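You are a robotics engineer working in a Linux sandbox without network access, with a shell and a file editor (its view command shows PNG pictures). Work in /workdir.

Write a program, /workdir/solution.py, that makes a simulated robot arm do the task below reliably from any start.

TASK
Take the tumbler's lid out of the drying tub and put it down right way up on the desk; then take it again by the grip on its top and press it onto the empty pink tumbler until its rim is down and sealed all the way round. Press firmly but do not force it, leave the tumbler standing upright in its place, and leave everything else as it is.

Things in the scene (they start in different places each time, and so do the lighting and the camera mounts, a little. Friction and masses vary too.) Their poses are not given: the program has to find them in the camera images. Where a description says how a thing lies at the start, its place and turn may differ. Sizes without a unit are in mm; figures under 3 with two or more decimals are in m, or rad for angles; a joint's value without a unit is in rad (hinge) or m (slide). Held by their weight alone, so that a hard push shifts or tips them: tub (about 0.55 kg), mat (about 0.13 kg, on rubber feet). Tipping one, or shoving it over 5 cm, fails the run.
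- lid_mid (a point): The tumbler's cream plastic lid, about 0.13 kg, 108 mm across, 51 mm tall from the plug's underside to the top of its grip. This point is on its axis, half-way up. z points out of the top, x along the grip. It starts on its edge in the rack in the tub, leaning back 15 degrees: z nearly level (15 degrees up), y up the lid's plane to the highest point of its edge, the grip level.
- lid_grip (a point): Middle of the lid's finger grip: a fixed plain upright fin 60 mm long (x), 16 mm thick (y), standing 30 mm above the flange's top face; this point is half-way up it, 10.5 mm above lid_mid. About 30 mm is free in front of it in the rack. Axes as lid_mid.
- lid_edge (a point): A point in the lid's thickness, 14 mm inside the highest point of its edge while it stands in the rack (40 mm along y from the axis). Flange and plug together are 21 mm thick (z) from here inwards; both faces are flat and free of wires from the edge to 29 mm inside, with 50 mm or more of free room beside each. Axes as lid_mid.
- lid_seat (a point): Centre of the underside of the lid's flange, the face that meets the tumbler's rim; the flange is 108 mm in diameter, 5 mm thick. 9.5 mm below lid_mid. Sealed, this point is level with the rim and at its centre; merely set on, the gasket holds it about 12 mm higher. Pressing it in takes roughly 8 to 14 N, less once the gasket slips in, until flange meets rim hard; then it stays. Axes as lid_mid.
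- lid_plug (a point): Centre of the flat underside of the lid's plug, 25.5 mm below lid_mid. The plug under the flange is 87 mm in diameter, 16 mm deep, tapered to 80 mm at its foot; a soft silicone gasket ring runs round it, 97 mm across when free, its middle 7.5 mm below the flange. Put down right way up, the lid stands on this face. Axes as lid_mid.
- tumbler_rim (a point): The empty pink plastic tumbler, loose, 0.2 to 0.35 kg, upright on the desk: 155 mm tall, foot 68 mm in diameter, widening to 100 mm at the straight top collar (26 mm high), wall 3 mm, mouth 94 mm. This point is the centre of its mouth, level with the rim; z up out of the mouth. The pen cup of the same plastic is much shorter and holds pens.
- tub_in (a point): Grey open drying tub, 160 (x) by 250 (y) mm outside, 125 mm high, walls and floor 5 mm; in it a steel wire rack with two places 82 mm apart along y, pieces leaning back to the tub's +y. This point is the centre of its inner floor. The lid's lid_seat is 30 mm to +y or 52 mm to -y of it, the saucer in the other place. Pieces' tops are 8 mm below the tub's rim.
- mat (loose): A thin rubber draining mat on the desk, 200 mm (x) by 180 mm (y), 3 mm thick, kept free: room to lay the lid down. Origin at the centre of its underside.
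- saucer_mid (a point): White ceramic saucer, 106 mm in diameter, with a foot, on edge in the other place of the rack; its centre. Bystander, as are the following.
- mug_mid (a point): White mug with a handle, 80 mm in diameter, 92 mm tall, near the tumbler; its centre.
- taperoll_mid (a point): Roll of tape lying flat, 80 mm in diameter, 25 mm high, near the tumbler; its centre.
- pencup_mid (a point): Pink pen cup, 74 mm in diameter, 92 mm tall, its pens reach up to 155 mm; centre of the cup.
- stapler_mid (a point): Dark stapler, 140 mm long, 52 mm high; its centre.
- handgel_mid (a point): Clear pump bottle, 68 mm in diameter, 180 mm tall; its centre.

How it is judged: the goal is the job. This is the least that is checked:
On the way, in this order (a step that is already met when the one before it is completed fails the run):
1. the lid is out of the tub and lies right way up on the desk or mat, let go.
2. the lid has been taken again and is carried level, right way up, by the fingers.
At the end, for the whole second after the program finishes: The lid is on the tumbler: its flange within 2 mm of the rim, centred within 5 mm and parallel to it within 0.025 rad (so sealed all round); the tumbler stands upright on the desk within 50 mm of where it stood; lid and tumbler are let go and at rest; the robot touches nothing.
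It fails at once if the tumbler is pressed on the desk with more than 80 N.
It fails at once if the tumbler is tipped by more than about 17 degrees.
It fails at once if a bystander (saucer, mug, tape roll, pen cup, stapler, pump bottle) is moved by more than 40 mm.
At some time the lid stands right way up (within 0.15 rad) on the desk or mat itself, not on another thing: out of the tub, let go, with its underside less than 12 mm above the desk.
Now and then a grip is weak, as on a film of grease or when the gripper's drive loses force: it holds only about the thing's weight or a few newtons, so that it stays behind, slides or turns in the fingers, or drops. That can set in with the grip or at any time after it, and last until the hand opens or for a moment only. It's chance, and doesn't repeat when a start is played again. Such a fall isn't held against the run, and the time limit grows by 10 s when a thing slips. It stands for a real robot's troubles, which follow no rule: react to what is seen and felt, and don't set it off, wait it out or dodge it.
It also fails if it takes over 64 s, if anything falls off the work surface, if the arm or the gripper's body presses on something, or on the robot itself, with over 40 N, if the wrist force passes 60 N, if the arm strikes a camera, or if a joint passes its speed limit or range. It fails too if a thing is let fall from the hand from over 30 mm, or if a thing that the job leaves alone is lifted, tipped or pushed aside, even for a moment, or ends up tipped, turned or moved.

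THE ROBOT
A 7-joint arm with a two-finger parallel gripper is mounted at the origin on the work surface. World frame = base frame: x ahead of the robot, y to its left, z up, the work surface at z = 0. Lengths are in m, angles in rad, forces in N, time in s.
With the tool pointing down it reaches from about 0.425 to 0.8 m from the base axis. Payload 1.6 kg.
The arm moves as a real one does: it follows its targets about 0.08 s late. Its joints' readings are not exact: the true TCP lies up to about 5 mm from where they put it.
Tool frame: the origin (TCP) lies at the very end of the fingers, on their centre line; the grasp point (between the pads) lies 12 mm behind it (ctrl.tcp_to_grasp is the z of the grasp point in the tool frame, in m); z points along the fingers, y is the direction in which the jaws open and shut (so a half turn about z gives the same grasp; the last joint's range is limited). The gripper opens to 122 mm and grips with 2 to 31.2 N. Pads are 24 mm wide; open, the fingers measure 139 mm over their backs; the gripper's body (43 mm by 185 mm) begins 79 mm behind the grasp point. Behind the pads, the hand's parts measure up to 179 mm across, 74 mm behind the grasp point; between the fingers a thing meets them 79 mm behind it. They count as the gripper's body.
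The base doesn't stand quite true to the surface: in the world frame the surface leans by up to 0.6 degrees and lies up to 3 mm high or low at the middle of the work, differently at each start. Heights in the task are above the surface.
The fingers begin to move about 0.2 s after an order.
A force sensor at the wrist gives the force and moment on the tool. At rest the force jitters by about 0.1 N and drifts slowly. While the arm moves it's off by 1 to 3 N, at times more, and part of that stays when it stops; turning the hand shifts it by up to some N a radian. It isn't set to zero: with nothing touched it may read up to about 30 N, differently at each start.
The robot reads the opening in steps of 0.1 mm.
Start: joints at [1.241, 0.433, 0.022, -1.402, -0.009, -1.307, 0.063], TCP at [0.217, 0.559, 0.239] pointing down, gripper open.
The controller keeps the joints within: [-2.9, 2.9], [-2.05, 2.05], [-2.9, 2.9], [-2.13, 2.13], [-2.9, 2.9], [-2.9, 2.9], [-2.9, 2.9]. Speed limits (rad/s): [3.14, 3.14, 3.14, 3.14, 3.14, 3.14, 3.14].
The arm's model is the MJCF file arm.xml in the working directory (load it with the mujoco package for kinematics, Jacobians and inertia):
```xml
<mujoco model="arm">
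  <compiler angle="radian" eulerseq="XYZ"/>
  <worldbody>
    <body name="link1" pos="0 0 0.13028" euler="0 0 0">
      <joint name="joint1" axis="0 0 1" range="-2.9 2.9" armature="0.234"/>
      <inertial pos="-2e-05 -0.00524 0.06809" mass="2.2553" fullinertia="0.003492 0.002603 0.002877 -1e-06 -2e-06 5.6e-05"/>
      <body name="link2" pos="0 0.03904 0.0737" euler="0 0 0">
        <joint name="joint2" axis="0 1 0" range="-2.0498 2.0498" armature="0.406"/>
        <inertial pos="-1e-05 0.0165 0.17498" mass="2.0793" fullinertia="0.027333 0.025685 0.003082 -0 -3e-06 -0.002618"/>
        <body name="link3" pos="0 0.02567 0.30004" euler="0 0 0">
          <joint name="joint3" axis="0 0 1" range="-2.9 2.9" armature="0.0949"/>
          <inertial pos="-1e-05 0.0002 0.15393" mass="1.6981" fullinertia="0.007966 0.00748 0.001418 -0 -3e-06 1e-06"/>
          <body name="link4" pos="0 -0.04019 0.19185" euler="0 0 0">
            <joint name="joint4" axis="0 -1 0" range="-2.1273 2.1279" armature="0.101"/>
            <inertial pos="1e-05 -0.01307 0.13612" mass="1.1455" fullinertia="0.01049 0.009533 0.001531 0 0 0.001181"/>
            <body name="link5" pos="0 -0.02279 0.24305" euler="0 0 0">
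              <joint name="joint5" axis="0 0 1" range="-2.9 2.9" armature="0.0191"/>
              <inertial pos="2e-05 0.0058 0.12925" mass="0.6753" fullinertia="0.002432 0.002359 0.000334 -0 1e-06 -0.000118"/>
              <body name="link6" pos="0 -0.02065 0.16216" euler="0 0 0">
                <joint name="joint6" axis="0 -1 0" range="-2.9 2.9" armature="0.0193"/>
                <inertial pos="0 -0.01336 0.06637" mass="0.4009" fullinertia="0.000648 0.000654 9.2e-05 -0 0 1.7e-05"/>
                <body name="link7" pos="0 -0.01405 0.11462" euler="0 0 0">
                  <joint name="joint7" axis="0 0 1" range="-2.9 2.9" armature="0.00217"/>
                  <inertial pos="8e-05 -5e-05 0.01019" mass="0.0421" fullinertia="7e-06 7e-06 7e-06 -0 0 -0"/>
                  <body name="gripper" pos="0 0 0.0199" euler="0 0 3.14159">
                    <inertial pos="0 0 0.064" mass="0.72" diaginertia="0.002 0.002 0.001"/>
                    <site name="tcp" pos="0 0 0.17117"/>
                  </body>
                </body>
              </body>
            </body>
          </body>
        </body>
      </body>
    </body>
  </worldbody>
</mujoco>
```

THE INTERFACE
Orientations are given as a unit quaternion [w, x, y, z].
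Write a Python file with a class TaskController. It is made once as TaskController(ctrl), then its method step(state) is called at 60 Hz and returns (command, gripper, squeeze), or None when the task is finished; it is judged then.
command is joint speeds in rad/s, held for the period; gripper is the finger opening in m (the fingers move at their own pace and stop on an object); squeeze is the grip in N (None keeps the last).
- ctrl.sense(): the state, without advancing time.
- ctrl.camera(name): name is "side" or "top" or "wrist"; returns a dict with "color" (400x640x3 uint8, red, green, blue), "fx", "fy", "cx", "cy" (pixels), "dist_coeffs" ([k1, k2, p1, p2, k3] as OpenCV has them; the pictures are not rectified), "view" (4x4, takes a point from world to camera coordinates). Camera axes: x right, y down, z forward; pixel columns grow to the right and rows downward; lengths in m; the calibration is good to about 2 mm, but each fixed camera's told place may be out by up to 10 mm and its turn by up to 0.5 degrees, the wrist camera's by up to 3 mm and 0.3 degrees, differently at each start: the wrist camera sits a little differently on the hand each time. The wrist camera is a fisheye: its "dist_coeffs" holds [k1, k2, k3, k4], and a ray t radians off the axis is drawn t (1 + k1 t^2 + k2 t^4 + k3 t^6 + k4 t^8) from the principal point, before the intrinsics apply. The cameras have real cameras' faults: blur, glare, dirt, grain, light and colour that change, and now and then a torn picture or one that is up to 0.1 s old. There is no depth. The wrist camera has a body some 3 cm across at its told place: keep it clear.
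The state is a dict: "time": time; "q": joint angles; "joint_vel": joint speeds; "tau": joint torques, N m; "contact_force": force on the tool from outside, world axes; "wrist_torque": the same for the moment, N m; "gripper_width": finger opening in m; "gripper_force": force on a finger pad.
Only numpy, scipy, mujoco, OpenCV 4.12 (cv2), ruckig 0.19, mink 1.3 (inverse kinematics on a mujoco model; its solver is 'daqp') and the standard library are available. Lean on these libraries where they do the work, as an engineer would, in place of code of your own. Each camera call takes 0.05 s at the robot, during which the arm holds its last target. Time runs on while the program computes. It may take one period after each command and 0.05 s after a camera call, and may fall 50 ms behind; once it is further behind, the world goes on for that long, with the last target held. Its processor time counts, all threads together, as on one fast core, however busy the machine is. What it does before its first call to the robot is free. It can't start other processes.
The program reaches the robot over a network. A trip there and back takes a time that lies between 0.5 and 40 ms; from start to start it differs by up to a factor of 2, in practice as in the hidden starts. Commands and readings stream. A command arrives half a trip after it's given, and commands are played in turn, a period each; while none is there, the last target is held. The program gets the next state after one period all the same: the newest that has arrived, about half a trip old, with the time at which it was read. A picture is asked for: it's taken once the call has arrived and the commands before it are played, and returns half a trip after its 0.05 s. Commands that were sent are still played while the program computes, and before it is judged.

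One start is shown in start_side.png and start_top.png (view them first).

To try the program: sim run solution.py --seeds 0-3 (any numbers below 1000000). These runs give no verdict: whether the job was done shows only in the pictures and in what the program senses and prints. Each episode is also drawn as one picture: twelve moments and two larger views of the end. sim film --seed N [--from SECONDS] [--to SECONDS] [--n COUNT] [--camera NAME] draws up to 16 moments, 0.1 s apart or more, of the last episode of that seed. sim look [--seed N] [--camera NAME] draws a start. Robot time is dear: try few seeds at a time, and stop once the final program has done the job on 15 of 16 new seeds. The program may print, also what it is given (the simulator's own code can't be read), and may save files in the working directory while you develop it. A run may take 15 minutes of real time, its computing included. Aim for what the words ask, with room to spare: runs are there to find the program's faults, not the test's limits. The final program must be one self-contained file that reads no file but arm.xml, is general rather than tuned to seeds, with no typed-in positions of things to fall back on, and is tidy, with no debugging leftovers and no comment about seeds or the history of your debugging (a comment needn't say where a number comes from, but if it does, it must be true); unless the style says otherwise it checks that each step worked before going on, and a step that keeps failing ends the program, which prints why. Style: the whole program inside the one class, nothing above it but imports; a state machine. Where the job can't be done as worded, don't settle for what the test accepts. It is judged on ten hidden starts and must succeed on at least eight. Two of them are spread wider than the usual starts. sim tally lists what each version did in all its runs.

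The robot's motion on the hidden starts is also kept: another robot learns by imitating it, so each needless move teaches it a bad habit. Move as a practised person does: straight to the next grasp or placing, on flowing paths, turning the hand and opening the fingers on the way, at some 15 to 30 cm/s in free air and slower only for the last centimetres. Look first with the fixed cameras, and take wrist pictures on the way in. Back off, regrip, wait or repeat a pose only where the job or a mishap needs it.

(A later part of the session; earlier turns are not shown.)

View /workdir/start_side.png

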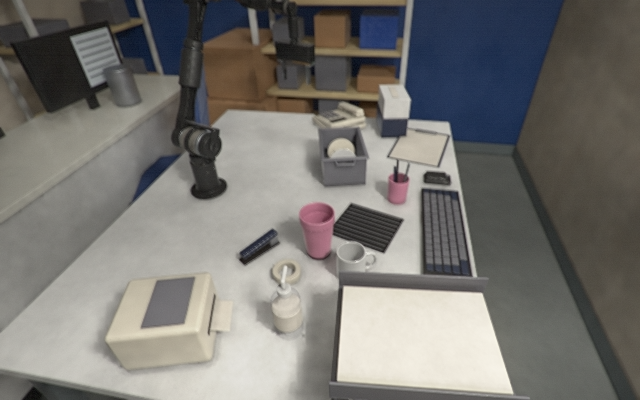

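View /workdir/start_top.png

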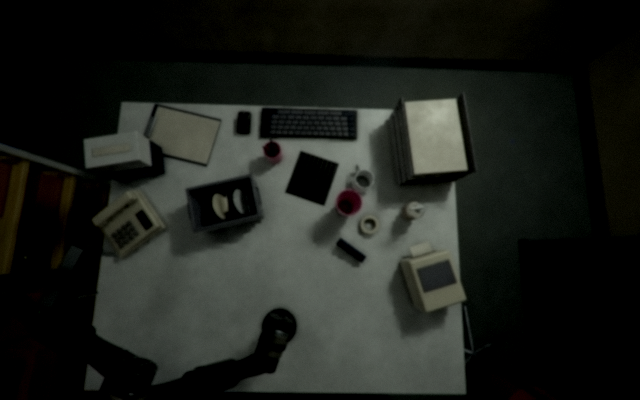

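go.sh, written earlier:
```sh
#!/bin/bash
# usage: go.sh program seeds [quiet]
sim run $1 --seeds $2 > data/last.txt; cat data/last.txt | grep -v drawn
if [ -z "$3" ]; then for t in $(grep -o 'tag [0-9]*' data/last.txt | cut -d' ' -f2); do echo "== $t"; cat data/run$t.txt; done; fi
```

```bash
cd /workdir && wc solution.py && sed -n 1,420p solution.py
```

```bash
cd /workdir && sed -n 420,800p solution.py
```

```bash
cd /workdir && sed -n 800,1200p solution.py; cat dev/go.sh dev/drop.py dev/ed.py; ls data/jobs
```

```text
 1038  6130 54422 solution.py
import cv2
import mink
import mujoco
import numpy as np
import ruckig
from scipy.ndimage import gaussian_filter1d, maximum_filter1d
from scipy.spatial.transform import Rotation


class TaskController:
    """Takes the lid from the drying tub, lays it on the mat, and presses it onto the tumbler.

    The lid is pinched by the two ends of its fin. In the rack the hand leans towards the
    lid's top; leaning the other way it can then lay the lid flat, clear of the desk.

    Each state is a generator that yields once a period and returns the next state's name.
    States add strokes to a path; overlapping strokes sum, which rounds the corners.

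    A hand pose is [x, y, z, yaw, pitch, roll] of a frame at the grasp point, with z up the
    hand and x towards the wrist camera. The lid's frame is lid_seat.
    """

    DT = 1 / 60
    LAG = 0.088                                         # from a command to its reading
    GIVE = np.array([3.9, 0, 3.0, 0, 0, 0, 0]) * 1e-3   # rad per N m, of the joints that sway
    FAST, SLOW, JOINT_SPEED = 0.26, 0.035, 1.35
    OPEN, WIDE = 0.086, 0.098
    SQUEEZE, EASED = 30.0, 12.0
    SET_DOWN, PRESS, PRESS_HARDER = 7.0, 28.0, 35.0
    ATTEMPTS = 5

    FLANGE_R, FLANGE_H, FOOT_R, PLUG_H = 0.054, 0.005, 0.040, 0.016
    FIN_L, FIN_W, FIN_TOP = 0.060, 0.016, 0.035
    TUB_H, TUMBLER_H, MAT_TOP = 0.125, 0.155, 0.006
    SLOTS = (0.030, -0.052)

    # Plan views of the space in reach, made from the fixed cameras' pictures.
    CELL, CORNER, CELLS = 0.005, (0.2, -0.65), (160, 270)

    def __init__(self, ctrl):
        cv2.setNumThreads(1)
        self.ctrl = ctrl
        self.states = {
            "survey": self._survey, "reach": self._reach, "take": self._take,
            "carry": self._carry, "lay": self._lay, "regrasp": self._regrasp,
            "bring": self._bring, "press": self._press, "inspect": self._inspect,
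            "search": self._search, "retake": self._retake,
        }
        self.visits = dict.fromkeys(self.states, 0)
        self.name, self.routine, self.why = None, None, ""

        model = mujoco.MjModel.from_xml_path("arm.xml")
        self.arm, self.reading, self.trial = (mink.Configuration(model) for _ in range(3))
        self.tool_task = mink.FrameTask("tcp", "site", 1.0, 0.3, lm_damping=1e-3)
        self.posture = mink.PostureTask(model, cost=1e-4 + 0.02 * np.eye(7)[2])
        self.limits = [mink.ConfigurationLimit(model, min_distance_from_limits=0.03),
                       mink.VelocityLimit(model, {model.joint(i).name: 1.7 for i in range(7)})]
        self.hand_to_tool = self._frame((0, 0, ctrl.tcp_to_grasp), roll=np.pi)
        self.timer = ruckig.Ruckig(1)
        self.random = np.random.default_rng(0)
        self.scatter = np.vstack([np.zeros(6), self.random.standard_normal((1200, 6))])
        self.sweeps = [np.outer(np.linspace(-1.2, 1.2, 21) ** 3, axis) for axis in np.eye(6)]

        # Spheres (x, y, z, radius) round the hand's body, wrist, camera and fingers, and the lid.
        self.hand_spheres = np.array(
            [(0, y, z, 0.026) for y in np.linspace(-0.072, 0.072, 5) for z in (0.096, 0.125)]
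            + [(0, 0, z, 0.033) for z in np.linspace(0.16, 0.26, 5)]
            + [(0, 0, 0.295, 0.055), (0.081, 0.01, 0.138, 0.025)]
            + [(0, y, z, 0.013) for y in (-0.045, 0.045) for z in (0, 0.02, 0.04, 0.06)])
        self.lid_spheres = np.vstack([np.c_[self._ring(r, z, 16)[:, :3], np.full(16, 0.004)]
                                      for r, z in ((0.051, 0.002), (0.039, -0.013))])

        self.path, self.history, self.forces = None, [], []
        self.speeds, self.lead = np.zeros(7), np.zeros(7)
        self.trim, self.trim_gain = np.zeros(6), np.ones(6)
        self.opening, self.squeeze = self.OPEN, self.SQUEEZE
        self.lid = None             # where the lid was last known to rest
        self.held = None            # the lid's pose in the hand, while it is gripped
        self.pinch = self.FIN_L     # the opening at which it is gripped
        self.laid = False           # whether it has been seen standing free on the desk

    # ------------------------------------------------------------------ state machine

    def step(self, state):
        self.state = state
        self.hand = self._hand_at(state["q"])
        self.forces = self.forces[-11:] + [state["contact_force"]]
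        if self.name is None:
            self.arm.update(state["q"])
            self.posture.set_target(state["q"])
            self.path = self._pose(self.hand)[None]
            self._enter("survey")
        if self.held is not None and state["gripper_width"] < self.pinch - 0.01:
            self._enter(self._lost("the lid slipped from the fingers"))
        while self.name in self.states:
            try:
                next(self.routine)
                return self._servo(), self.opening, self.squeeze
            except StopIteration as end:
                self._enter(end.value)
        print("Done: the lid is sealed." if self.name == "done" else f"Stopped: {self.why}.")
        return None

    def _enter(self, name):
        self.name = name
        self.trim_gain[:] = 1
        if name in self.states:
            self.visits[name] += 1
            if self.visits[name] > self.ATTEMPTS:
                self.name = self._fail(f"too many attempts; last, {self.why}")
            else:
                self.routine = self.states[name]()

    def _fail(self, why):
        self.why = why
        return "failed"

    def _retry(self, name, why):
        print(f"{self.state['time']:.1f} s: {why}")
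        self.why = why
        return name

    def _lost(self, why):
        self.fell = (self.lid if self.held is None else self.hand)[:3, 3].copy()
        self.held = None
        self._brake()
        return self._retry("search", why)

    # ------------------------------------------------------------------ states

    def _survey(self):
        """Find the things with the fixed cameras, and the wrist camera's place by the pads."""
        self.told_mount = self.ctrl.camera("wrist")["view"] @ self._hand_at(self.ctrl.sense()["q"])
        self.mount = self.told_mount
        picture = self._look()
        missing = self._find_things([self._fixed_view(name) for name in ("top", "side")])
        if missing:
            return self._retry("survey", f"can't find the {' or '.join(missing)}")
        pads, score = yield from self._fit([picture], self._pad_edges, picture["hand"], [0.002] * 3 + [0] * 3,
                                           pivot=picture["hand"], scales=(1, 0.4, 0, 0))
        if score < 0.6 and self.visits["survey"] == 1:
            return self._retry("survey", "can't make out the finger pads")
        if score >= 0.6:
            self.mount = picture["view"] @ pads
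        return "reach"

    def _reach(self):
        """Go over the tub, measure it in two pictures, and tell the lid from the saucer."""
        self._move(self._over_tub())
        yield from self._slow_down()
        fits = []
        for _ in range(4):
            picture = self._look()
            tub, score = yield from self._fit([picture], self._rack_edges, self.tub,
                                              (0.011, 0.011, 0.003, 0, 0, 0.055))
            if score > 0.42:
                if any(np.linalg.norm((tub - other)[:3, 3]) < 0.004 for other in fits):
                    break
                fits.append(tub)
        else:
            return self._retry("reach", "can't make out the rack in the tub")
        self.tub = tub
        places, evidence = [tub @ self._slot(y) for y in self.SLOTS], []
        for lid in places:
            _, fin = yield from self._fit([picture], self._fin_edges, lid, [0.001] * 3 + [0] * 3, scales=(0,))
            evidence.append(fin + 3 * self._yellowness(picture, lid))
        if abs(evidence[0] - evidence[1]) < 0.1:
            return self._retry("reach", "can't tell the lid from the saucer")
        self.lid = places[np.argmax(evidence)]
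        return "take"

    def _take(self):
        """Go down into the tub and pinch the fin."""
        grasp = self._choose_grasp(across=False)
        if grasp is None:
            return self._fail("the lid's grip is out of reach")
        self._move(self._above(grasp, 0.075), 0.2)
        yield from self._arrive(0.04)
        return "carry" if (yield from self._grip(grasp)) else self._lost("the grip on the fin failed")

    def _carry(self):
        """Lift the lid clear of the tub and turn it right way up on the way to the mat."""
        start = self.path[-1]
        clear = self.tub[2, 3] + self.TUB_H + self.FLANGE_R
        rise = max(clear + 0.045 - start[2], 0.05)
        along_lid = 0.5 * self.lid[:2, 1] * self.lid[2, 1] * rise
        self._move(start + np.r_[along_lid, rise, 0, 0, 0])
        if not (yield from self._plan_spot()):
            return self._fail("there is no room to lay the lid down")
        while self.path[0, 2] < clear:
            yield
        above = self._lay_pose(self.lean, 0.016)
        self._move(np.r_[above[:2], self.path[-1, 2], above[3:]])
        yield from self._arrive(0.13)
        yield from self._merge(above, 0.2)
        yield from self._slow_down()
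        return "lay"

    def _lay(self):
        """Set the lid down by touch, let it go, and bring the hand upright over it."""
        rest = self._force(12)
        if (yield from self._see_held(self._look())):
            self._move(self._lay_pose(self.lean, 0.016), 0.15)
            yield from self._slow_down()
            rest = self._force(6)
        self.lid, flat = self.spot.copy(), self._lay_pose(0)
        if self.lean:
            # In the eased grip the lid rolls flat about the edge of its foot.
            self.squeeze, leaning = self.EASED, self._lay_pose(self.lean, 0.003)
            for place in (leaning[:3], flat[:3] + (0, 0, 0.003)):
                self._move(np.r_[place, leaning[3:]], self.SLOW)
                yield from self._arrive(0.002)
        if not (yield from self._push(self.SET_DOWN, rest, flat[2] - 0.025, 5)):
            return self._lost("the lid never met the mat")
        self.lid[2, 3] += self.hand[2, 3] - flat[2]
        yield from self._release(0.03)
        self._move(self.path[-1] + (0, 0, 0.03, 0, 0, 0))
        yield from self._wait(0.12)
        self._move(np.r_[self.lid[:2, 3], self.path[-1, 2:4], 0, 0], 0.22)
        yield from self._slow_down()
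        return "regrasp"

    def _regrasp(self):
        """Check that the lid stands right way up, and take it by the fin from above."""
        for _ in range(2):
            lid, score = yield from self._fit([self._look()], self._lid_edges, self.lid,
                                              (0.008, 0.008, 0.004, 0.01, 0.01, 0.04))
            if score > 0.45:
                break
        else:
            return self._lost("the lid isn't standing where it was put")
        self.lid, self.laid = self._frame(lid[:3, 3], self._yaw(lid)), True
        grasp = self._choose_grasp(across=True)
        if grasp is None:
            return self._fail("the lid's grip is out of reach")
        return "bring" if (yield from self._grip(grasp)) else self._lost("the grip on the fin failed")

    def _bring(self):
        """Carry the lid level to just short of the tumbler, and measure both in one picture."""
        course = self.rim - (self._frame_of(self.path[-1]) @ self.held)[:3, 3]
        yaw = np.arctan2(course[1], course[0]) if np.linalg.norm(course[:2]) > 0.1 else self.path[-1, 3]
        yaw, height = np.clip(yaw, -2.4, -0.7), self.PLUG_H + 0.032
        self._move(self.path[-1] + (0, 0, course[2] + height, 0, 0, 0), 0.23)
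        short = self._seat_pose(yaw, height) - 0.042 * np.array([np.cos(yaw), np.sin(yaw), 0, 0, 0, 0])
        yield from self._merge(short, 0.23)
        yield from self._slow_down()

        rims = []
        for _ in range(5):
            picture = self._look()
            rim, score = yield from self._fit([picture], self._rim_edges, self._frame(self.rim),
                                              (0.012, 0.012, 0.003, 0, 0, 0), pink=True)
            if score > 0.2:
                if any(np.linalg.norm(rim[:3, 3] - other) < 0.0035 for other in rims):
                    break
                rims.append(rim[:3, 3])
        else:
            return self._retry("bring", "can't make out the tumbler's rim")
        self.rim = rim[:3, 3]
        self._move(self._seat_pose(yaw, self.PLUG_H + 0.016), 0.1)
        yield from self._see_held(picture)
        self._move(self._seat_pose(yaw, self.PLUG_H + 0.016), 0.1)
        yield from self._arrive(0.004)
        return "press"

    def _press(self):
        """Press the lid home: through the gasket, until the flange stops hard at the rim."""
        def height():
            return (self.hand @ self.held)[2, 3] - self.rim[2]

        self.trim_gain[2] = 0
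        for tick in range(90):
            if height() < self.PLUG_H + 0.004:
                break
            off_centre = np.linalg.norm(self.hand[:2, 3] - self.path[-1, :2])
            self.path[:, 2] -= self.SLOW * self.DT * min(tick / 8, np.clip(2.5 - off_centre / 0.002, 0.25, 1))
            yield
        rest, floor = self._force(12), self.hand[2, 3] - height() - 0.025
        self.lid = self._frame(self.rim, self._yaw(self.hand @ self.held))
        for force in (self.PRESS, self.PRESS_HARDER):
            if not (yield from self._push(force, rest, floor, 15)):
                return self._lost("the lid never met the tumbler")
            self.pressed_home = height() < 0.004
            if self.pressed_home:
                break
        if height() > 0.012:
            return self._retry("bring", "the lid won't enter the tumbler's mouth")
        yield from self._release(0.17)
        return "inspect"

    def _inspect(self):
        """Draw the hand away and check that the lid has stayed down."""
        self._move(self.path[-1] + (0, 0, 0.06, 0, 0, 0))
        yield from self._slow_down()
        for _ in range(3 if self.pressed_home else 0):
            lid, score = yield from self._fit([self._look()], self._lid_edges, self.lid,
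                                              (0.005, 0.005, 0.005, 0.04, 0.04, 0.04))
            if score > 0.25 and lid[2, 3] < self.rim[2] + 0.006 and not self._differs(lid, self.lid, 0.02, 0.12):
                yield from self._arrive()
                return "done"
        return self._lost("the lid isn't down all the way round")

    def _search(self):
        """Find a lost lid: where it last lay, else from above the place where it fell."""
        self.opening = self.OPEN
        yield from self._opened(self.OPEN - 0.01)
        yield from self._arrive()
        if np.linalg.norm(self.fell - self.lid[:3, 3]) < 0.1:
            self.views = [self._look()]
            lid, score = yield from self._fit(self.views, self._lid_edges, self.lid,
                                              (0.005, 0.005, 0.003, 0.02, 0.02, 0.05))
            if score > 0.45 and not self._shows_gasket(self.views[0], lid):
                self.lid = lid
                return "retake"
        for place in (self.fell, self.mat[:3, 3]):
            self.views = []
            for lookout in self._lookouts(place):
                yield from self._travel(lookout)
                yield from self._arrive()
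                yield from self._wait(0.15)
                self.views.append(self._look())
                if len(self.views) == 1 and self._in_tub(place):
                    continue
                lid = yield from self._find_lid(self.views, place)
                if lid is not None:
                    self.lid = lid
                    return "retake"
        return self._fail("the lid has fallen out of sight or upside down")

    def _retake(self):
        """Take the lid again as it lies, and go on from the step that it has reached."""
        for closer in (True, False):
            upright = self.lid[2, 2] > np.cos(0.3)
            if upright and not self._in_tub(self.lid[:3, 3]) and self.lid[2, 3] < self.tub[2, 3] + 0.032:
                self.laid = True
            onward = self.laid and upright
            grasp = self._choose_grasp(across=onward)
            if grasp is None:
                return self._fail("the lid has fallen where its grip is out of reach")
            in_line = np.linalg.norm((self.path[-1] - grasp)[[0, 1, 3]] * (1, 1, 0.1)) < 0.025
            if not closer or (in_line and self.path[-1, 2] < grasp[2] + 0.12):
                break
            yield from self._travel(self._above(grasp, 0.085))
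            yield from self._arrive()
            self.views.append(self._look())
            lid, score = yield from self._refine_lid(self.views[-1 if upright else 0:], self.lid)
            if score < 0.3:
                return self._lost("the lid isn't where it seemed to be")
            self.lid = lid
        self._move(self._above(grasp, np.clip(self.path[-1, 2] - grasp[2], 0.03, 0.06)), 0.15)
        yield from self._arrive(0.005)
        if not (yield from self._grip(grasp)):
            return self._lost("the grip on the fin failed")
        if not onward:
            return "carry"
        offset = self.lid[:3, 3] - self.rim
        return "press" if np.linalg.norm(offset[:2]) < 0.008 and abs(offset[2]) < 0.016 else "bring"

    # ------------------------------------------------------------------ handling

    def _force(self, periods):
        return np.mean(self.forces[-periods:], axis=0)

    def _grip(self, grasp):
        """Move onto the fin and close on it. Returns whether the fin is firmly held."""
        self.squeeze = self.SQUEEZE
        self._move(grasp, 0.15)
        yield from self._arrive(0.07)
        rest, closed = self._force(12), 0
        for _ in range(180):
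            if self.trim_gain[2] and np.linalg.norm(self._force(3) - rest) > 8:
                self.trim_gain[2] = 0
                self.path = self._pose(self.hand)[None]
                self._move(self.path[-1] + (0, 0, 0.003, 0, 0, 0))
                if np.linalg.norm(self.hand[:3, 3] - grasp[:3]) > 0.01:
                    return False
            if len(self.path) < 11:
                self.opening = 0.0
            slack = self.state["gripper_width"] - self.pinch
            closed += slack < 0.005
            if slack < -0.005 or closed > 20:
                break
            if closed > 2 and self.state["gripper_force"] > 0.6 * self.SQUEEZE:
                self.held = np.linalg.inv(self.hand) @ self.lid
                return True
            yield
        return False

    def _push(self, force, rest, floor, periods):
        """Lower the hand until it is stopped with a steady force. False if it passes the floor."""
        self.trim_gain[2] = 0
        firm, heights = 0, []
        while firm < periods:
            if self.hand[2, 3] < floor or len(heights) > 360:
                return False
            felt = (self._force(2) - rest)[2]
            self.path[:, 2] -= np.clip(0.005 * (force - felt), -self.SLOW, self.SLOW) * self.DT
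            heights.append(self.hand[2, 3])
            stopped = np.ptp(heights[-6:]) < 0.0008
            firm = firm + 1 if stopped and felt > force - 2.5 else 0
            yield
        return True

    def _release(self, delay):
        """Take the load off the hand, and after a delay open the fingers."""
        self._move(np.r_[self.path[-1, :2], self.hand[2, 3] + 0.004, self.path[-1, 3:]])
        yield from self._wait(delay)
        self.held, self.opening = None, self.WIDE
        yield from self._opened(self.pinch + 0.006)
        self.trim_gain[2] = 1

    def _opened(self, width):
        for _ in range(90):
            if self.state["gripper_width"] > width:
                return
            yield

    def _see_held(self, picture):
        """Measure the lid's pose in the hand. Returns whether it has clearly slid or turned there."""
        hand, fits = picture["hand"], []
```

```text
        hand, fits = picture["hand"], []
        for spread in ((0.003, 0.003, 0.002, 0.005, 0.005, 0.02), (0.005, 0.002, 0.006, 0.01, 0.3, 0.04)):
            lid, score = yield from self._fit([picture], self._lid_edges, hand @ self.held, spread, pivot=hand)
            fits.append((np.linalg.inv(hand) @ lid, score))
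        (near, near_score), (far, far_score) = fits
        if far_score > max(near_score + 0.06, 0.3) and self._differs(far, near, 0.01, 0.2):
            print(f"{self.state['time']:.1f} s: the lid has moved in the fingers")
            self.held = far
            return True
        if near_score > 0.25:
            self.held = near
        return False

    # ------------------------------------------------------------------ planning

    def _slot(self, y):
        """The lid's pose in the tub when it stands in the rack."""
        return self._frame((0, y, 0.0635), roll=np.radians(75))

    def _in_tub(self, points, margin=0.0):
        local = self._apply(np.linalg.inv(self.tub), points)[..., :2]
        return (abs(local) < np.add((0.08, 0.125), margin)).all(axis=-1)

    def _over_tub(self):
        """Hand pose from which the camera sees both places in the rack."""
        return np.r_[self._apply(self.tub, np.array([0, -0.012, 0.2])), self._yaw(self.tub) - np.pi / 2, 0.25, 0]

    def _lookouts(self, place):
        """Two hand poses from which to look down on a place."""
        if self._in_tub(place, 0.06):
            first = self._over_tub() + (0, 0, 0.02, 0, 0, 0)
            return first, first + np.r_[0.08 * self.tub[:3, 1], 0, -0.25, 0]
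        radius, yaw = np.linalg.norm(place[:2]), np.clip(self.path[-1, 3], -2.0, -0.7)
        first = np.r_[place[:2] * np.clip(radius, 0.46, 0.72) / radius, 0.25, yaw, 0, 0]
        return first, first - 0.1 * np.array([np.cos(yaw), np.sin(yaw), 0, 0, 0, 0])

    def _above(self, grasp, height):
        return grasp + np.r_[height * self._frame(yaw=grasp[3], roll=grasp[5])[:3, 2], 0, 0, 0]

    def _fin_grasp(self, lid, slant):
        """Hand pose that closes along the lid's x, slanted from its axis towards its y."""
        tips = 0.0115 * np.cos(slant) + 0.012 * abs(np.sin(slant))
        grip = self._frame((0, 0, self.FLANGE_H + tips + 0.0035), roll=-slant)
        return self._pose(lid @ grip @ self._frame(yaw=-np.pi / 2))

    def _choose_grasp(self, across):
        """The least slanted grasp on the fin's ends (or, if allowed, faces) with room and reach."""
        options = []
        for quarter in (0, 1, 2, 3) if across else (0, 2):
            turned = self.lid @ self._frame(yaw=quarter * np.pi / 2)
            tilt = np.arctan2(turned[2, 1], turned[2, 2])
            for slant in tilt - np.r_[np.clip(tilt, -0.42, 0.42), np.linspace(-0.42, 0.42, 9)]:
                options.append((quarter, turned, slant, self._fin_grasp(turned, slant)))
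        quarters, frames, slants, poses = map(np.array, zip(*options))
        room = self._clearance(poses, None)
        cost = (abs(slants) + (slants < -0.5) + 0.3 * (quarters % 2) + abs(poses[:, 5])
                + 0.2 * abs(poses[:, 3] - self.path[-1, 3]) + 100 * np.maximum(0.004 - room, 0))
        fit = (room > -0.003) & (abs(slants) < 1.65) & (abs(poses[:, 5]) < 0.7) & (self._wrist_reach(poses) > 0.45)
        for i in np.argsort(cost):
            if fit[i] and self._reachable(poses[i]):
                self.lid, self.pinch = (self.lid, self.FIN_W) if quarters[i] % 2 else (frames[i], self.FIN_L)
                return poses[i]
        return None

    def _lay_pose(self, lean, height=0.0, spot=None):
        """Hand pose that holds the lid over its spot, leaning on the far edge of its foot."""
        edge = np.array([0, -self.FOOT_R, -self.PLUG_H])
        lid = (self.spot if spot is None else spot) @ self._frame(edge, roll=lean) @ self._frame(-edge)
        return self._pose(lid @ np.linalg.inv(self.held)) + (0, 0, height, 0, 0, 0)

    def _plan_spot(self):
        """Choose a place, turn and lean on the mat with room to lay the lid and take it again."""
        offsets = np.array([(x, y, 0) for x in np.linspace(-0.044, 0.044, 5)
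                            for y in np.linspace(-0.036, 0.036, 5)])
        places = self._apply(self.mat, offsets) + (0, 0, self.tub[2, 3] + self.MAT_TOP + self.PLUG_H)
        shifts = np.c_[places, np.zeros((len(places), 3))]
        options = []
        for yaw in np.radians(np.arange(-60, 31, 10)):
            turned = self._frame(yaw=yaw)
            upright = shifts + self._fin_grasp(turned, 0)
            again, cramped = self._clearance(upright, None), np.maximum(0.475 - self._wrist_reach(upright), 0)
            for lean in (0.0, 0.2, 0.4):
                poses = shifts + self._lay_pose(lean, spot=turned)
                room = np.minimum(again, self._clearance(poses, self.held))
                cost = (60 * np.maximum(0.025 - room, 0) + 3 * lean + 2 * np.linalg.norm(offsets, axis=1)
                        + 40 * cramped + 0.15 * abs(poses[:, 3] - self.path[-1, 3]))
                fit = (room > 0.004) & (self._wrist_reach(poses) > 0.47)
                options += [(cost[i], poses[i], places[i], yaw, lean) for i in np.flatnonzero(fit)]
            yield
        for _, pose, place, yaw, lean in sorted(options, key=lambda option: option[0])[:120]:
            if self._reachable(pose):
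                self.spot, self.lean = self._frame(place, yaw), lean
                return True
            yield
        return False

    def _seat_pose(self, yaw, height):
        """Hand pose, at a yaw, that holds the lid level at a height over the rim's centre."""
        hand = np.linalg.inv(self.held)
        return self._pose(self._frame(self.rim + (0, 0, height), yaw - self._yaw(hand)) @ hand)

    def _clearance(self, poses, held):
        """For each hand pose, the gap from the hand and a held lid to the things on the desk."""
        spheres = self.hand_spheres
        if held is not None:
            lid = np.c_[self._apply(held, self.lid_spheres[:, :3]), self.lid_spheres[:, 3]]
            spheres = np.vstack([spheres, lid])
        turns = Rotation.from_euler("ZYX", poses[:, 3:]).as_matrix()
        points = spheres[:, :3] @ turns.transpose(0, 2, 1) + poses[:, None, :3]

        def box(frame, half):
            beyond = abs(self._apply(np.linalg.inv(frame), points)[..., :2]) - half
            return np.linalg.norm(np.maximum(beyond, 0), axis=-1) + np.minimum(beyond.max(axis=-1), 0)

        def post(centre, radius):
            return np.linalg.norm(points[..., :2] - centre[:2], axis=-1) - radius

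        walls = box(self.tub, (0.081, 0.126))
        solids = [(abs(walls) - 0.006, self.TUB_H),
                  (np.maximum(box(self.tub, (0.035, 0.15)), -walls), self.TUB_H - 0.01),     # handles
                  (post(self.rim, 0.055), self.TUMBLER_H), (post(self.pen_cup, 0.05), 0.158)]
        if held is not None:
            # The mug and the tape roll stand somewhere round the tumbler, off the mat.
            solids.append((np.maximum(post(self.rim, 0.2), -box(self.mat, (0.125, 0.115))), 0.095))
        height = points[..., 2] - self.tub[2, 3]
        gaps = [np.hypot(np.maximum(aside, 0), np.maximum(height - top, 0)) for aside, top in solids]
        return (np.min(gaps, axis=0) - spheres[:, 3]).min(axis=1)

    @staticmethod
    def _wrist_reach(poses):
        """Distance from shoulder to wrist, which the elbow's range limits."""
        wrist = poses[:, :3] + Rotation.from_euler("ZYX", poses[:, 3:]).apply((0, 0, 0.294))
        return np.linalg.norm(wrist - (0, 0, 0.204), axis=1)

    def _reachable(self, pose):
        bearing = np.arctan2(pose[1], pose[0])
        self.trial.update(np.array([bearing, 0.7, 0, -1.6, 0, -1.0, np.clip(bearing - pose[3], -2.7, 2.7)]))
        for _ in range(12):
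            self._solve(self.trial, pose, 0.15)
        error = np.linalg.norm(self.tool_task.compute_error(self.trial))
        return error < 0.005 and abs(self.trial.q[3]) < 2.08

    # ------------------------------------------------------------------ motion

    def _hand_at(self, joints):
        self.reading.update(joints)
        tool = self.reading.get_transform_frame_to_world("tcp", "site").as_matrix()
        return tool @ np.linalg.inv(self.hand_to_tool)

    def _solve(self, arm, pose, period):
        self.tool_task.set_target(mink.SE3.from_matrix(self._frame_of(pose) @ self.hand_to_tool))
        speeds = mink.solve_ik(arm, [self.tool_task, self.posture], period, "daqp",
                               damping=1e-6, limits=self.limits)
        arm.integrate_inplace(speeds, period)
        return speeds

    def _servo(self):
        """Joint speeds that follow the path, making up for the arm's sag, friction and give."""
        now = self.state["time"]
        if abs(self.speeds).max() > self.JOINT_SPEED:
            ticks, slower = np.arange(len(self.path)), np.arange(0, len(self.path), 0.95)
            self.path = np.transpose([np.interp(slower, ticks, column) for column in self.path.T])
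        if len(self.path) > 1:
            self.path = self.path[1:]
        self.history = self.history[-15:] + [np.r_[now, self.path[0]]]
        past = np.array(self.history)
        due = np.array([np.interp(now - self.LAG, past[:, 0], column) for column in past.T[1:]])
        pace = np.linalg.norm((self.path[0] - due) * (1, 1, 1, 0.2, 0.2, 0.2)) / self.LAG
        error = due - self._pose(self.hand)
        error[3] = (error[3] + np.pi) % (2 * np.pi) - np.pi
        self.trim += 2.5 * self.DT * self.trim_gain * error / (1 + (pace / 0.08) ** 2)
        limit = np.array([0.012] * 3 + [0.04] * 3)
        self.trim = np.clip(self.trim, -limit, limit)

        speeds = self._solve(self.arm, self.path[0] + self.trim, self.DT)
        torque = np.zeros(7)
        mujoco.mj_makeM(self.arm.model, self.arm.data)
        mujoco.mj_mulM(self.arm.model, self.arm.data, torque, (speeds - self.speeds) / self.DT)
        more_lead = 0.5 * (np.clip(torque * self.GIVE, -0.012, 0.012) - self.lead)
        self.speeds, self.lead = speeds, self.lead + more_lead
        return speeds + more_lead / self.DT

    def _path_to(self, goal, speed):
        """The present path with a stroke added, from now on, that makes it end at the goal."""
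        change = goal - self.path[-1]
        length = max(np.linalg.norm(change[:3]), 0.17 * np.linalg.norm(change[3:]), 1e-5)
        request, stroke = ruckig.InputParameter(1), ruckig.Trajectory(1)
        request.target_position, request.max_velocity = [length], [speed]
        request.max_acceleration, request.max_jerk = [max(2.7 * speed, 0.25)], [5.0]
        self.timer.calculate(request, stroke)
        ticks = np.arange(max(len(self.path), int(stroke.duration / self.DT) + 2))
        share = np.array([stroke.at_time(t)[0][0] for t in ticks * self.DT]) / length
        return self.path[np.minimum(ticks, len(self.path) - 1)] + share[:, None] * change

    def _move(self, goal, speed=FAST):
        self.path = self._path_to(goal, speed)

    def _merge(self, goal, speed=FAST):
        """Start for a goal as soon as cutting the corner leaves room enough."""
        room = np.clip(0.9 * self._clearance(goal[None], self.held)[0], 0.004, 0.018)
        while len(self.path) > 1 and self._clearance(self._path_to(goal, speed)[::3], self.held).min() < room:
            yield
        self._move(goal, speed)

    def _travel(self, goal):
        """Take the empty hand to a goal, over the things that stand in between."""
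        top = max(goal[2], self.path[-1, 2], 0.2)
        self._move(np.r_[self.path[-1, :2], top, self.path[-1, 3:]])
        while self.path[0, 2] < 0.12:
            yield
        yield from self._merge(np.r_[goal[:2], top, goal[3:]])
        yield from self._merge(goal, 0.2)

    def _brake(self):
        """Drop the rest of the path and come smoothly to rest."""
        step = self.path[min(1, len(self.path) - 1)] - self.path[0]
        self.path = self.path[0] + np.r_[0, np.cumsum(np.linspace(1, 0, 15))][:, None] * step

    def _arrive(self, distance=0.0):
        """Wait until the path's end is within a distance."""
        while len(self.path) > 1 and np.linalg.norm((self.path[-1] - self.path[0])[:3]) >= distance:
            yield

    def _slow_down(self):
        """Wait for the slow end of the path, where the pause for a picture won't jolt the arm."""
        while len(self.path) > 7:
            yield

    def _wait(self, seconds):
        for _ in range(round(seconds / self.DT)):
            yield

    # ------------------------------------------------------------------ fixed cameras

    def _fixed_view(self, name):
        """An undistorted picture, as maps of brightness, darkness and pinkness against the desk."""
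        shots = [self.ctrl.camera(name) for _ in range(2)]
        lens = self._intrinsics(shots[0])
        image = np.mean([shot["color"] for shot in shots], axis=0, dtype=np.float32)
        image = cv2.GaussianBlur(cv2.undistort(image, lens, shots[0]["dist_coeffs"]), (0, 0), 0.7)
        view = {"projection": lens @ shots[0]["view"][:3], "image": image}
        desk = np.median(self._plan(view, "image", 0).reshape(-1, 3)[::7], axis=0)
        red, green, blue = np.log(image / (desk + 1) + 0.15).transpose(2, 0, 1)
        view["grey"], view["pink"] = (red + green + blue) / 3, red - 1.5 * green + 0.5 * blue
        low, high = np.percentile(self._plan(view, "grey", 0), (8, 70))
        view["grey"] = np.float32((view["grey"] - high) / (high - low))
        view["dark"] = np.clip((-view["grey"] - 0.15) / 0.55, 0, 1)
        low, high = np.percentile(self._plan(view, "pink", 0), (50, 99.6))
        view["pink"] = np.float32(np.clip((view["pink"] - low) / (high - low), 0, 1))
        return view

    def _plan(self, view, layer, height):
        """A layer of a view, laid onto a level plane and seen from above."""
        plane = [[self.CELL, 0, self.CORNER[0]], [0, self.CELL, self.CORNER[1]], [0, 0, height], [0, 0, 1]]
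        return cv2.warpPerspective(view[layer], view["projection"] @ plane, self.CELLS,
                                   flags=cv2.INTER_LINEAR | cv2.WARP_INVERSE_MAP,
                                   borderMode=cv2.BORDER_REPLICATE)

    def _match(self, templates, yaws, allowed):
        """Best place and turn for templates(x, y, yaw), a list of (plan, kernel) pairs."""
        across, along = np.meshgrid(*[np.arange(-31, 32) * self.CELL] * 2)
        best = (-np.inf, None)
        for yaw in yaws:
            x, y = across * np.cos(yaw) + along * np.sin(yaw), along * np.cos(yaw) - across * np.sin(yaw)
            total = sum(cv2.filter2D(plan, -1, np.float32(kernel)) for plan, kernel in templates(x, y, yaw))
            _, score, _, cell = cv2.minMaxLoc(total, np.uint8(allowed))
            if score > best[0]:
                best = (score, self._frame(np.r_[np.array(cell) * self.CELL + self.CORNER, 0], yaw))
        return best

    def _find_things(self, views):
        """Match each thing's shape in both views at once. Returns those not found."""
        grid = np.stack(np.meshgrid(*map(np.arange, self.CELLS)), axis=-1) * self.CELL + self.CORNER

        def away(frame):
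            return np.linalg.norm(grid - frame[:2, 3], axis=-1)

        def solid(layer, heights):
            return np.min([self._plan(view, layer, z) for view in views for z in heights], axis=0)

        def edges(height):
            plans = [self._plan(view, "grey", height) for view in views]
            slopes = [(cv2.Sobel(p, -1, 1, 0) + 1j * cv2.Sobel(p, -1, 0, 1)) / 8 for p in plans]
            return np.mean([s * s / (abs(s) ** 2 + 0.025 ** 2) for s in slopes], axis=0)

        def contrast(inside, outside):
            return inside / inside.sum() - outside / outside.sum()

        def border(distance, inner, outer):
            return contrast((distance < 0) & (distance > -inner), (distance > 0) & (distance < outer))

        def outline(field, dx, dy, yaw):
            near = np.exp(-(np.maximum(dx, dy) / 0.009) ** 2)
            return np.float32((field * np.exp(-2j * yaw)).real), near / near.sum() * np.sign(dx - dy)

        rim_edges, walls = edges(self.TUB_H), solid("dark", (0.005, 0.12))
        contents = self._plan(views[0], "dark", 0.07)
        mat_edges = edges(self.MAT_TOP)
        mat_dark = np.mean([self._plan(view, "dark", self.MAT_TOP) for view in views], axis=0)

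        def tub(x, y, yaw):
            dx, dy = abs(x) - 0.08, abs(y) - 0.125
            pieces = np.min([np.hypot(x / 0.045, (y - s) / 0.02) for s in self.SLOTS], axis=0) < 1
            return [outline(rim_edges, dx, dy, yaw), (walls, 0.5 * border(np.maximum(dx, dy), 0.025, 0.02)),
                    (contents, 0.5 * contrast((np.maximum(dx, dy) < -0.01) & ~pieces, pieces))]

        def mat(x, y, yaw):
            dx, dy = abs(x) - 0.1, abs(y) - 0.09
            return [outline(mat_edges, dx, dy, yaw), (mat_dark, border(np.maximum(dx, dy), 0.09, 0.02))]

        def cup(radius, heights):
            return lambda x, y, _: [(solid("pink", heights), border(np.hypot(x, y) - radius, radius, 0.015))]

        reach = abs(away(np.eye(4)) - 0.58) < 0.25
        tub_score, self.tub = self._match(tub, np.radians(np.arange(-70, 71, 5)), reach)
        mat_score, self.mat = self._match(mat, np.radians(np.arange(-90, 90, 10)), reach & (away(self.tub) > 0.15))
        rim_score, tumbler = self._match(cup(0.048, (0.11, 0.15)), [0], reach)
        _, pen_cup = self._match(cup(0.037, (0.02, 0.08)), [0], away(tumbler) > 0.09)
        self.rim, self.pen_cup = tumbler[:3, 3] + (0, 0, self.TUMBLER_H), pen_cup[:3, 3]
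        found = {"tub": tub_score > 0.5, "mat": mat_score > 0.7, "tumbler": rim_score > 0.15}
        return [name for name in found if not found[name]]

    # ------------------------------------------------------------------ wrist camera

    def _look(self):
        """A wrist picture, with the hand's pose and the camera's corrected place on it."""
        picture = dict(self.ctrl.camera("wrist"))
        picture["rgb"], picture["opening"] = np.float32(picture["color"]), self.state["gripper_width"]
        picture["hand"] = np.linalg.inv(picture["view"]) @ self.told_mount
        picture["view"] = self.mount @ np.linalg.inv(picture["hand"])
        return picture

    def _project(self, picture, points):
        local = self._apply(picture["view"], points.reshape(-1, 3))[:, None]
        flat = local[..., :2] / np.maximum(local[..., 2:], 1e-3)
        pixels = cv2.fisheye.distortPoints(flat, self._intrinsics(picture), picture["dist_coeffs"])
        return pixels.reshape(points.shape[:-1] + (2,))

    def _in_sight(self, picture, points):
        """Which points are in the picture and not behind the fingers or the hand's body."""
        to_hand = np.linalg.inv(picture["hand"])
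        eye = (to_hand @ np.linalg.inv(picture["view"]))[:3, 3]
        rays = self._apply(to_hand, points) - eye
        inner, outer = picture["opening"] / 2, picture["opening"] / 2 + 0.009
        boxes = np.array([[(-0.013, inner, -0.012), (0.013, outer, 0.08)],
                          [(-0.013, -outer, -0.012), (0.013, -inner, 0.08)],
                          [(-0.2, -0.093, 0.077), (0.022, 0.093, 0.2)]])
        cuts = (boxes[:, :, None] - eye) / (rays + 1e-12)
        enter, leave = cuts.min(axis=1).max(axis=2), cuts.max(axis=1).min(axis=2)
        hidden = ((enter < leave) & (enter > 0) & (enter < 1)).any(axis=0)
        pixels = self._project(picture, points)
        return ~hidden & (abs(pixels - (320, 200)) < (270, 197)).all(axis=1)

    @staticmethod
    def _sample(picture, pixels):
        return cv2.remap(picture["rgb"], np.float32(pixels), None, cv2.INTER_LINEAR,
                         borderMode=cv2.BORDER_REPLICATE)

    def _yellowness(self, picture, lid):
        """How yellow the upper half of the lid's face would be at this pose."""
        face = np.vstack([self._ring(r, self.FLANGE_H, 24)[2:11, :3] for r in (0.028, 0.036, 0.044)])
        rgb = self._sample(picture, self._project(picture, self._apply(lid, face))[None])[0] + 5
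        return np.median(np.log(rgb[:, 0] / rgb[:, 2]))

    def _maps(self, picture):
        """Maps of what is cream (a half where glare hides the colour), and of edges by direction."""
        if "cream" not in picture:
            rgb = cv2.GaussianBlur(picture["rgb"], (0, 0), 1.0) + 5
            middle = rgb[20:280:4, 160:480:4].reshape(-1, 3)
            desk = np.median(middle[middle.sum(axis=1) >= np.percentile(middle.sum(axis=1), 55)], axis=0)
            red, green, blue = np.log(rgb / desk, dtype=np.float32).transpose(2, 0, 1)
            cream = np.clip((red - blue - 0.005) / 0.045, 0, 1) * (red - green < 0.13) * (green > -1.2)
            picture["cream"] = np.float32(np.maximum(cream, 0.5 * (rgb[..., 1] > 248)))
            slopes = [(cv2.Sobel(layer, -1, 1, 0) + 1j * cv2.Sobel(layer, -1, 0, 1)) / 8
                      for layer in (green, 3 * (red - blue))]
            field = sum(s * s for s in slopes) / (sum(abs(s) ** 2 for s in slopes) + 0.03 ** 2)
            picture["edges"] = np.float32(np.dstack([field.real, field.imag]))
        return picture["cream"], picture["edges"]

    def _disc_merit(self, pictures, discs, blur):
        """How well flanges (x, y, z, heading, tilt) fit the pictures' edges and cream colour."""
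```

```text
        """How well flanges (x, y, z, heading, tilt) fit the pictures' edges and cream colour."""
        rings = np.vstack([self._ring(r, 0.003, n) for r, n in ((0.053, 24), (0.042, 8), (0.064, 8))])[:, :3]
        points = rings @ Rotation.from_euler("ZX", discs[:, 3:]).as_matrix().transpose(0, 2, 1) + discs[:, None, :3]
        merit = 0
        for picture in pictures:
            cream, edges = self._maps(picture)
            pixels = np.float32(self._project(picture, points))
            outline = pixels[:, :24]
            along = (np.roll(outline, 1, axis=1) - np.roll(outline, -1, axis=1)) @ np.array([1, 1j])
            found = cv2.remap(cv2.GaussianBlur(edges, (0, 0), blur), outline, None, cv2.INTER_LINEAR) @ np.array([1, 1j])
            colour = cv2.remap(cream, pixels[:, 24:], None, cv2.INTER_LINEAR)
            merit += (-(found * np.exp(-2j * np.angle(along))).real.mean(axis=1)
                      + 0.6 * colour[:, :8].mean(axis=1) - 0.3 * colour[:, 8:].mean(axis=1))
        sunk = np.maximum(self.tub[2, 3] - 0.003 - points[:, :24, 2].min(axis=1), 0)
        return merit / len(pictures) - 30 * sunk

    def _fallen_discs(self, place, tilted):
        """Random guesses (x, y, z, heading, tilt) of how a lid let fall at a place may lie."""
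        count, desk = 5000, self.tub[2, 3]
        discs = np.r_[place[:2], desk + 0.019, 0, 0] + self.random.uniform(-1, 1, (count, 5)) * (0.22, 0.22, 0, 0, 0)
        discs[:50, :3] = self.rim + self.random.normal((0, 0, 0.008), 0.005, (50, 3))
        if tilted:
            leaning = np.r_[place[:2], desk + 0.035, 0, 0.5] + self.random.uniform(-1, 1, (count, 5)) * (
                0.15, 0.15, 0.012, np.pi, 0.3)
            discs = np.vstack([discs, leaning])
        discs = discs[~self._in_tub(discs[:, :3], 0.02)]
        if tilted and self._in_tub(place, 0.15):
            inside = self.random.uniform((-0.022, -0.1, 0.04, -0.4, -1.7), (0.022, 0.1, 0.13, 0.4, 1.7), (2 * count, 5))
            discs = np.vstack([discs, np.c_[self._apply(self.tub, inside[:, :3]), inside[:, 3:] + (self._yaw(self.tub), 0)]])
        return discs

    def _find_lid(self, pictures, place):
        """The pose of a lid that fell near a place, or None. One picture serves for a level lid only."""
        discs = self._fallen_discs(place, tilted=len(pictures) > 1)
        discs = discs[np.argsort(-self._disc_merit(pictures, discs, 3.0))[:40]]
        for scale in (1, 0.7, 0.5, 0.35, 0.2):
            yield
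            steps = scale * self.random.standard_normal((40, 60, 5)) * (0.005, 0.006, 0.006, 0.15, 0.15)
            steps[discs[:, 4] == 0] *= (1, 1, 0.3, 0, 0)
            steps[:, 0] = 0
            trials = discs[:, None] + steps
            merits = self._disc_merit(pictures, trials.reshape(-1, 5), 0.5 + 1.5 * scale).reshape(40, -1)
            discs = trials[np.arange(40), merits.argmax(axis=1)]

        tried, best, best_merit = [], None, 0.88
        for merit, disc in sorted(zip(merits.max(axis=1), discs), key=lambda entry: -entry[0]):
            lid = self._frame(disc[:3], disc[3], roll=disc[4])
            if len(tried) == 3 or not all(self._differs(lid, other, 0.015, 0.3) for other in tried):
                continue
            if self._in_sight(pictures[-1], self._apply(lid, self._flange_edges(None)[:, :3])).mean() < 0.65:
                continue
            tried.append(lid)
            for face in (lid, lid @ self._frame((0, 0, self.FLANGE_H), roll=np.pi)):
                if face[2, 2] > -0.35:
                    face, score = yield from self._refine_lid(pictures, face)
                    total = score + 0.6 * merit + 0.05 * (disc[4] == 0)
                    if score > 0.33 and total > best_merit and not self._shows_gasket(pictures[-1], face):
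                        best, best_merit = face, total
        return best

    def _shows_gasket(self, picture, lid):
        """Whether the face taken for the lid's top has the dark ring of its underside."""
        face = self._apply(lid, np.vstack([self._ring(r, 0.004, 32)[:, :3] for r in np.linspace(0.02, 0.046, 6)]))
        face = face[self._in_sight(picture, face)]
        if not len(face):
            return False
        grey = self._sample(picture, self._project(picture, face)[None])[0].mean(axis=1)
        return np.mean(grey < 0.42 * np.percentile(grey, 70)) > 0.07

    def _refine_lid(self, pictures, lid):
        """Fit the flange of a roughly known lid, then find the turn of its fin."""
        tilt = 0.015 if lid[2, 2] > 0.997 else 0.08
        lid, _ = yield from self._fit(pictures, self._flange_edges, lid, (0.003, 0.003, 0.004, tilt, tilt, 0))
        turns = []
        for turn in np.radians(np.arange(-90, 90, 10)):
            turned = lid @ self._frame(yaw=turn)
            _, score = yield from self._fit(pictures, self._fin_edges, turned, np.zeros(6), scales=(0,))
            turns.append((score + 0.02 * np.cos(2 * turn), turned))
            if len(turns) % 6 == 0:
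                yield
        lid = max(turns, key=lambda entry: entry[0])[1]
        spread = (0.002, 0.002, 0.002, tilt / 2, tilt / 2, 0.06)
        return (yield from self._fit(pictures, self._lid_edges, lid, spread, pivot=lid))

    def _edge_strength(self, picture, pixels, normals, reach, pink):
        """Strength of an edge at each pixel step along each normal."""
        steps = np.arange(-reach - 1, reach + 2)[:, None, None] * normals[:, None, None]
        sideways = np.array([-1.5, 0, 1.5])[:, None] * (normals[:, ::-1] * (1, -1))[:, None, None]
        spots = pixels[:, None, None] + steps + sideways
        rgb = self._sample(picture, spots.reshape(len(pixels), -1, 2)).reshape(len(pixels), -1, 3, 3).mean(axis=2)
        if pink:
            redness = (rgb[..., 0] - rgb[..., 1]) / (rgb.mean(axis=2) + 10)
            return np.maximum(redness[:, :-2] - redness[:, 2:], 0)
        slope = (rgb[:, 2:] - rgb[:, :-2]) / (rgb.mean(axis=(1, 2), keepdims=True) + 10)
        return np.sqrt(slope.mean(axis=2) ** 2 + 9 * slope.var(axis=2))

    def _linearise(self, picture, shape, poses):
        """Pixels and normals of a shape's edges at poses[0], and their shifts at the other poses."""
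        edges = shape(np.linalg.inv(picture["view"] @ poses[0])[:3, 3])
        if shape != self._pad_edges:
            edges = edges[self._in_sight(picture, self._apply(poses[0], edges[:, :3]))]
        if len(edges) < 12:
            return None
        ahead = self._apply(poses[0], edges[:, :3] + 1e-3 * edges[:, 3:])
        ahead, pixels, *moved = self._project(picture, np.array([ahead] + [self._apply(p, edges[:, :3]) for p in poses]))
        normals = (ahead - pixels)[:, ::-1] * (-1, 1)
        normals /= np.linalg.norm(normals, axis=1, keepdims=True) + 1e-9
        return picture, pixels, normals, ((moved - pixels) * normals).sum(axis=2).T

    def _fit(self, pictures, shape, pose, spread, pivot=None, pink=False, scales=(1, 0.5, 0.2, 0, 0, 0)):
        """Fit a shape's edges to pictures, a few rounds a period. Returns its pose and a score.

        spread is the expected error of the pose: shifts along, then turns about, the pivot's
        axes. Rounds of scattered trials at the given scales lead to least-squares rounds (0).
        """
        pivot = self._frame(pose[:3, 3]) if pivot is None else pivot
        local = np.linalg.inv(pivot) @ pose

        def placed(offset):
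            change = offset * spread
            return pivot @ self._frame(change[:3], *change[:2:-1]) @ local

        offset, score = np.zeros(6), 0.0
        for count, scale in enumerate(scales):
            poses = [placed(offset)] + [placed(offset + 0.01 * axis) for axis in np.eye(6)]
            views = list(filter(None, (self._linearise(picture, shape, poses) for picture in pictures)))
            if not views:
                return poses[0], 0.0
            jacobian = np.vstack([view[3] for view in views]) / 0.01
            rows = np.arange(len(jacobian))
            doubt = scale * np.sqrt((jacobian ** 2).sum(axis=1).mean())
            reach = int(min(2.5 * doubt, 45)) + 4
            strength = np.vstack([self._edge_strength(*view[:3], reach, pink) for view in views])
            support = strength / (strength + 0.12)
            if scale:
                blur = max(doubt / 6, 0.5)
                support = gaussian_filter1d(maximum_filter1d(support, 2 * int(blur) + 1, axis=1), blur, axis=1)
                best = np.zeros(6)
                for trials in [self.scatter * scale] + 2 * self.sweeps:
                    trials = best + trials
                    columns = np.rint(trials @ jacobian.T).astype(int).clip(-reach, reach) + reach
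                    merit = support[rows, columns].mean(axis=1) - 0.002 * ((offset + trials) ** 2).sum(axis=1)
                    best = trials[merit.argmax()]
                offset = offset + best
            else:
                peak = 1 + (strength * np.exp(-(np.arange(-reach, reach + 1) / 3) ** 2))[:, 1:-1].argmax(axis=1)
                before, top, after = (strength[rows, peak + k] for k in (-1, 0, 1))
                miss = peak - reach + np.clip((before - after) / np.minimum(2 * (before + after) - 4 * top, -1e-6), -1, 1)
                weighted = jacobian.T * support[rows, peak] ** 2 / (1 + miss ** 2)
                offset = offset + np.linalg.solve(weighted @ jacobian + np.eye(6), weighted @ miss - offset)
                score = np.mean(support[rows, peak] * np.exp(-(miss / 1.5) ** 2))
            if count % 3 == 1:
                yield
        return placed(offset), score

    # ------------------------------------------------------------------ shapes
    # Rows of (point, tangent) on the edges seen from an eye, in the thing's own frame.

    @staticmethod
    def _ring(radius, height, count):
        angle = np.linspace(0, 2 * np.pi, count, endpoint=False)
        cos, sin, zero = np.cos(angle), np.sin(angle), np.zeros(count)
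        return np.c_[radius * cos, radius * sin, zero + height, -sin, cos, zero]

    @staticmethod
    def _line(start, end, count):
        along = np.subtract(end, start)
        return np.c_[start + along * np.linspace(0.12, 0.88, count)[:, None],
                     np.tile(along / np.linalg.norm(along), (count, 1))]

    def _fin_edges(self, eye):
        x, y, top = np.array([self.FIN_L / 2, self.FIN_W / 2, self.FIN_TOP]) - 0.001
        lines = [self._line((-x, s * y, top), (x, s * y, top), 8) for s in (-1, 1)]
        lines += [self._line((s * x, -y, top), (s * x, y, top), 3) for s in (-1, 1)]
        if abs(eye[1]) > y:
            y *= np.sign(eye[1])
            lines += [self._line((-x, y, self.FLANGE_H), (x, y, self.FLANGE_H), 8)]
            lines += [self._line((s * x, y, self.FLANGE_H), (s * x, y, top), 5) for s in (-1, 1)]
        return np.vstack(lines)

    def _flange_edges(self, _):
        return self._ring(self.FLANGE_R - 0.001, self.FLANGE_H / 2, 64)

    def _lid_edges(self, eye):
        return np.vstack([self._flange_edges(eye), self._fin_edges(eye)])

    def _pad_edges(self, _):
        """The outlines of the two finger pads, in the hand's frame."""
        face = self.state["gripper_width"] / 2
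        return np.vstack([line for y, back in ((face, face + 0.0025), (-face, -face - 0.0025)) for line in (
            self._line((0.012, y, -0.0103), (-0.012, y, -0.0103), 10),
            self._line((-0.009, y, -0.011), (-0.009, y, 0.035), 14),
            self._line((0.012, back, 0.037), (-0.012, back, 0.037), 10),
            self._line((0.012, back, -0.011), (0.012, back, 0.035), 8))])

    def _rim_edges(self, _):
        return self._ring(0.049, 0, 64)

    def _rack_edges(self, _):
        """The tub's inner rim and the upper arcs of the two pieces."""
        corners = np.array([(-1, -1, 1), (1, -1, 1), (1, 1, 1), (-1, 1, 1)]) * (0.075, 0.12, self.TUB_H)
        edges = [self._line(a, b, 16) for a, b in zip(corners, np.roll(corners, -1, axis=0))]
        arc = self._ring(0.053, 0.002, 40)
        arc = arc[arc[:, 1] > -0.01]
        for slot in map(self._slot, self.SLOTS):
            edges.append(np.c_[self._apply(slot, arc[:, :3]), arc[:, 3:] @ slot[:3, :3].T])
        return np.vstack(edges)

    # ------------------------------------------------------------------ geometry

    @staticmethod
    def _frame(place=(0, 0, 0), yaw=0.0, pitch=0.0, roll=0.0):
        frame = np.eye(4)
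        frame[:3, :3] = Rotation.from_euler("ZYX", (yaw, pitch, roll)).as_matrix()
        frame[:3, 3] = place
        return frame

    def _frame_of(self, pose):
        return self._frame(pose[:3], *pose[3:])

    @staticmethod
    def _pose(frame):
        return np.r_[frame[:3, 3], Rotation.from_matrix(frame[:3, :3]).as_euler("ZYX")]

    @staticmethod
    def _yaw(frame):
        return np.arctan2(frame[1, 0], frame[0, 0])

    @staticmethod
    def _apply(frame, points):
        return points @ frame[:3, :3].T + frame[:3, 3]

    @staticmethod
    def _differs(a, b, distance, angle):
        return np.linalg.norm((a - b)[:3, 3]) > distance or a[:3, 2] @ b[:3, 2] < np.cos(angle)

    @staticmethod
    def _intrinsics(shot):
        return np.array([[shot["fx"], 0, shot["cx"]], [0, shot["fy"], shot["cy"]], [0, 0, 1]])
#!/bin/bash
# usage: go.sh program seeds [quiet]
sim run $1 --seeds $2 > data/last.txt; cat data/last.txt | grep -v drawn
if [ -z "$3" ]; then for t in $(grep -o 'tag [0-9]*' data/last.txt | cut -d' ' -f2); do echo "== $t"; cat data/run$t.txt; done; fi
import sys,os,importlib.util
spec=importlib.util.spec_from_file_location('rec','/workdir/dev/rec.py');rec=importlib.util.module_from_spec(spec);spec.loader.exec_module(rec)
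class TaskController(rec.TaskController):
    def __init__(s,c):
        super().__init__(c);s.t_in=None;s.phase=0;s.job=None
        for f in sorted(os.listdir('data/jobs')):
            try: os.remove('data/jobs/'+f);s.job=f.split('_');break
            except OSError: pass
        print('job',s.job)
    def tamper(s,r):
        if s.name==s.job[1] and s.t_in is None: s.t_in=s.state['time']
        if s.phase==0 and s.t_in is not None and s.state['time']>s.t_in+float(s.job[2])-.2: s.phase=1;s.t_open=s.state['time']
        if s.phase==1:
            if s.state['time']>s.t_open+.25: s.phase=2;s.say('dropped at',s._pose(s.hand)*[1e3,1e3,1e3,57.3,57.3,57.3])
            return r[0],.066,r[2]
        return r
import re
s=open('/workdir/solution.py').read()
def rep(a,b):
    global s
    assert s.count(a)==1,(s.count(a),a);s=s.replace(a,b)
def fn(name,new):
    global s
    a=s.index(f'    def {name}(')
    m=re.compile(r'\n\n    (def |@|# ---)').search(s,a);s=s[:a]+new.strip('\n')+s[m.start():] if new else s[:a]+s[m.start()+2:]
def save(): open('/workdir/solution.py','w').write(s)
```

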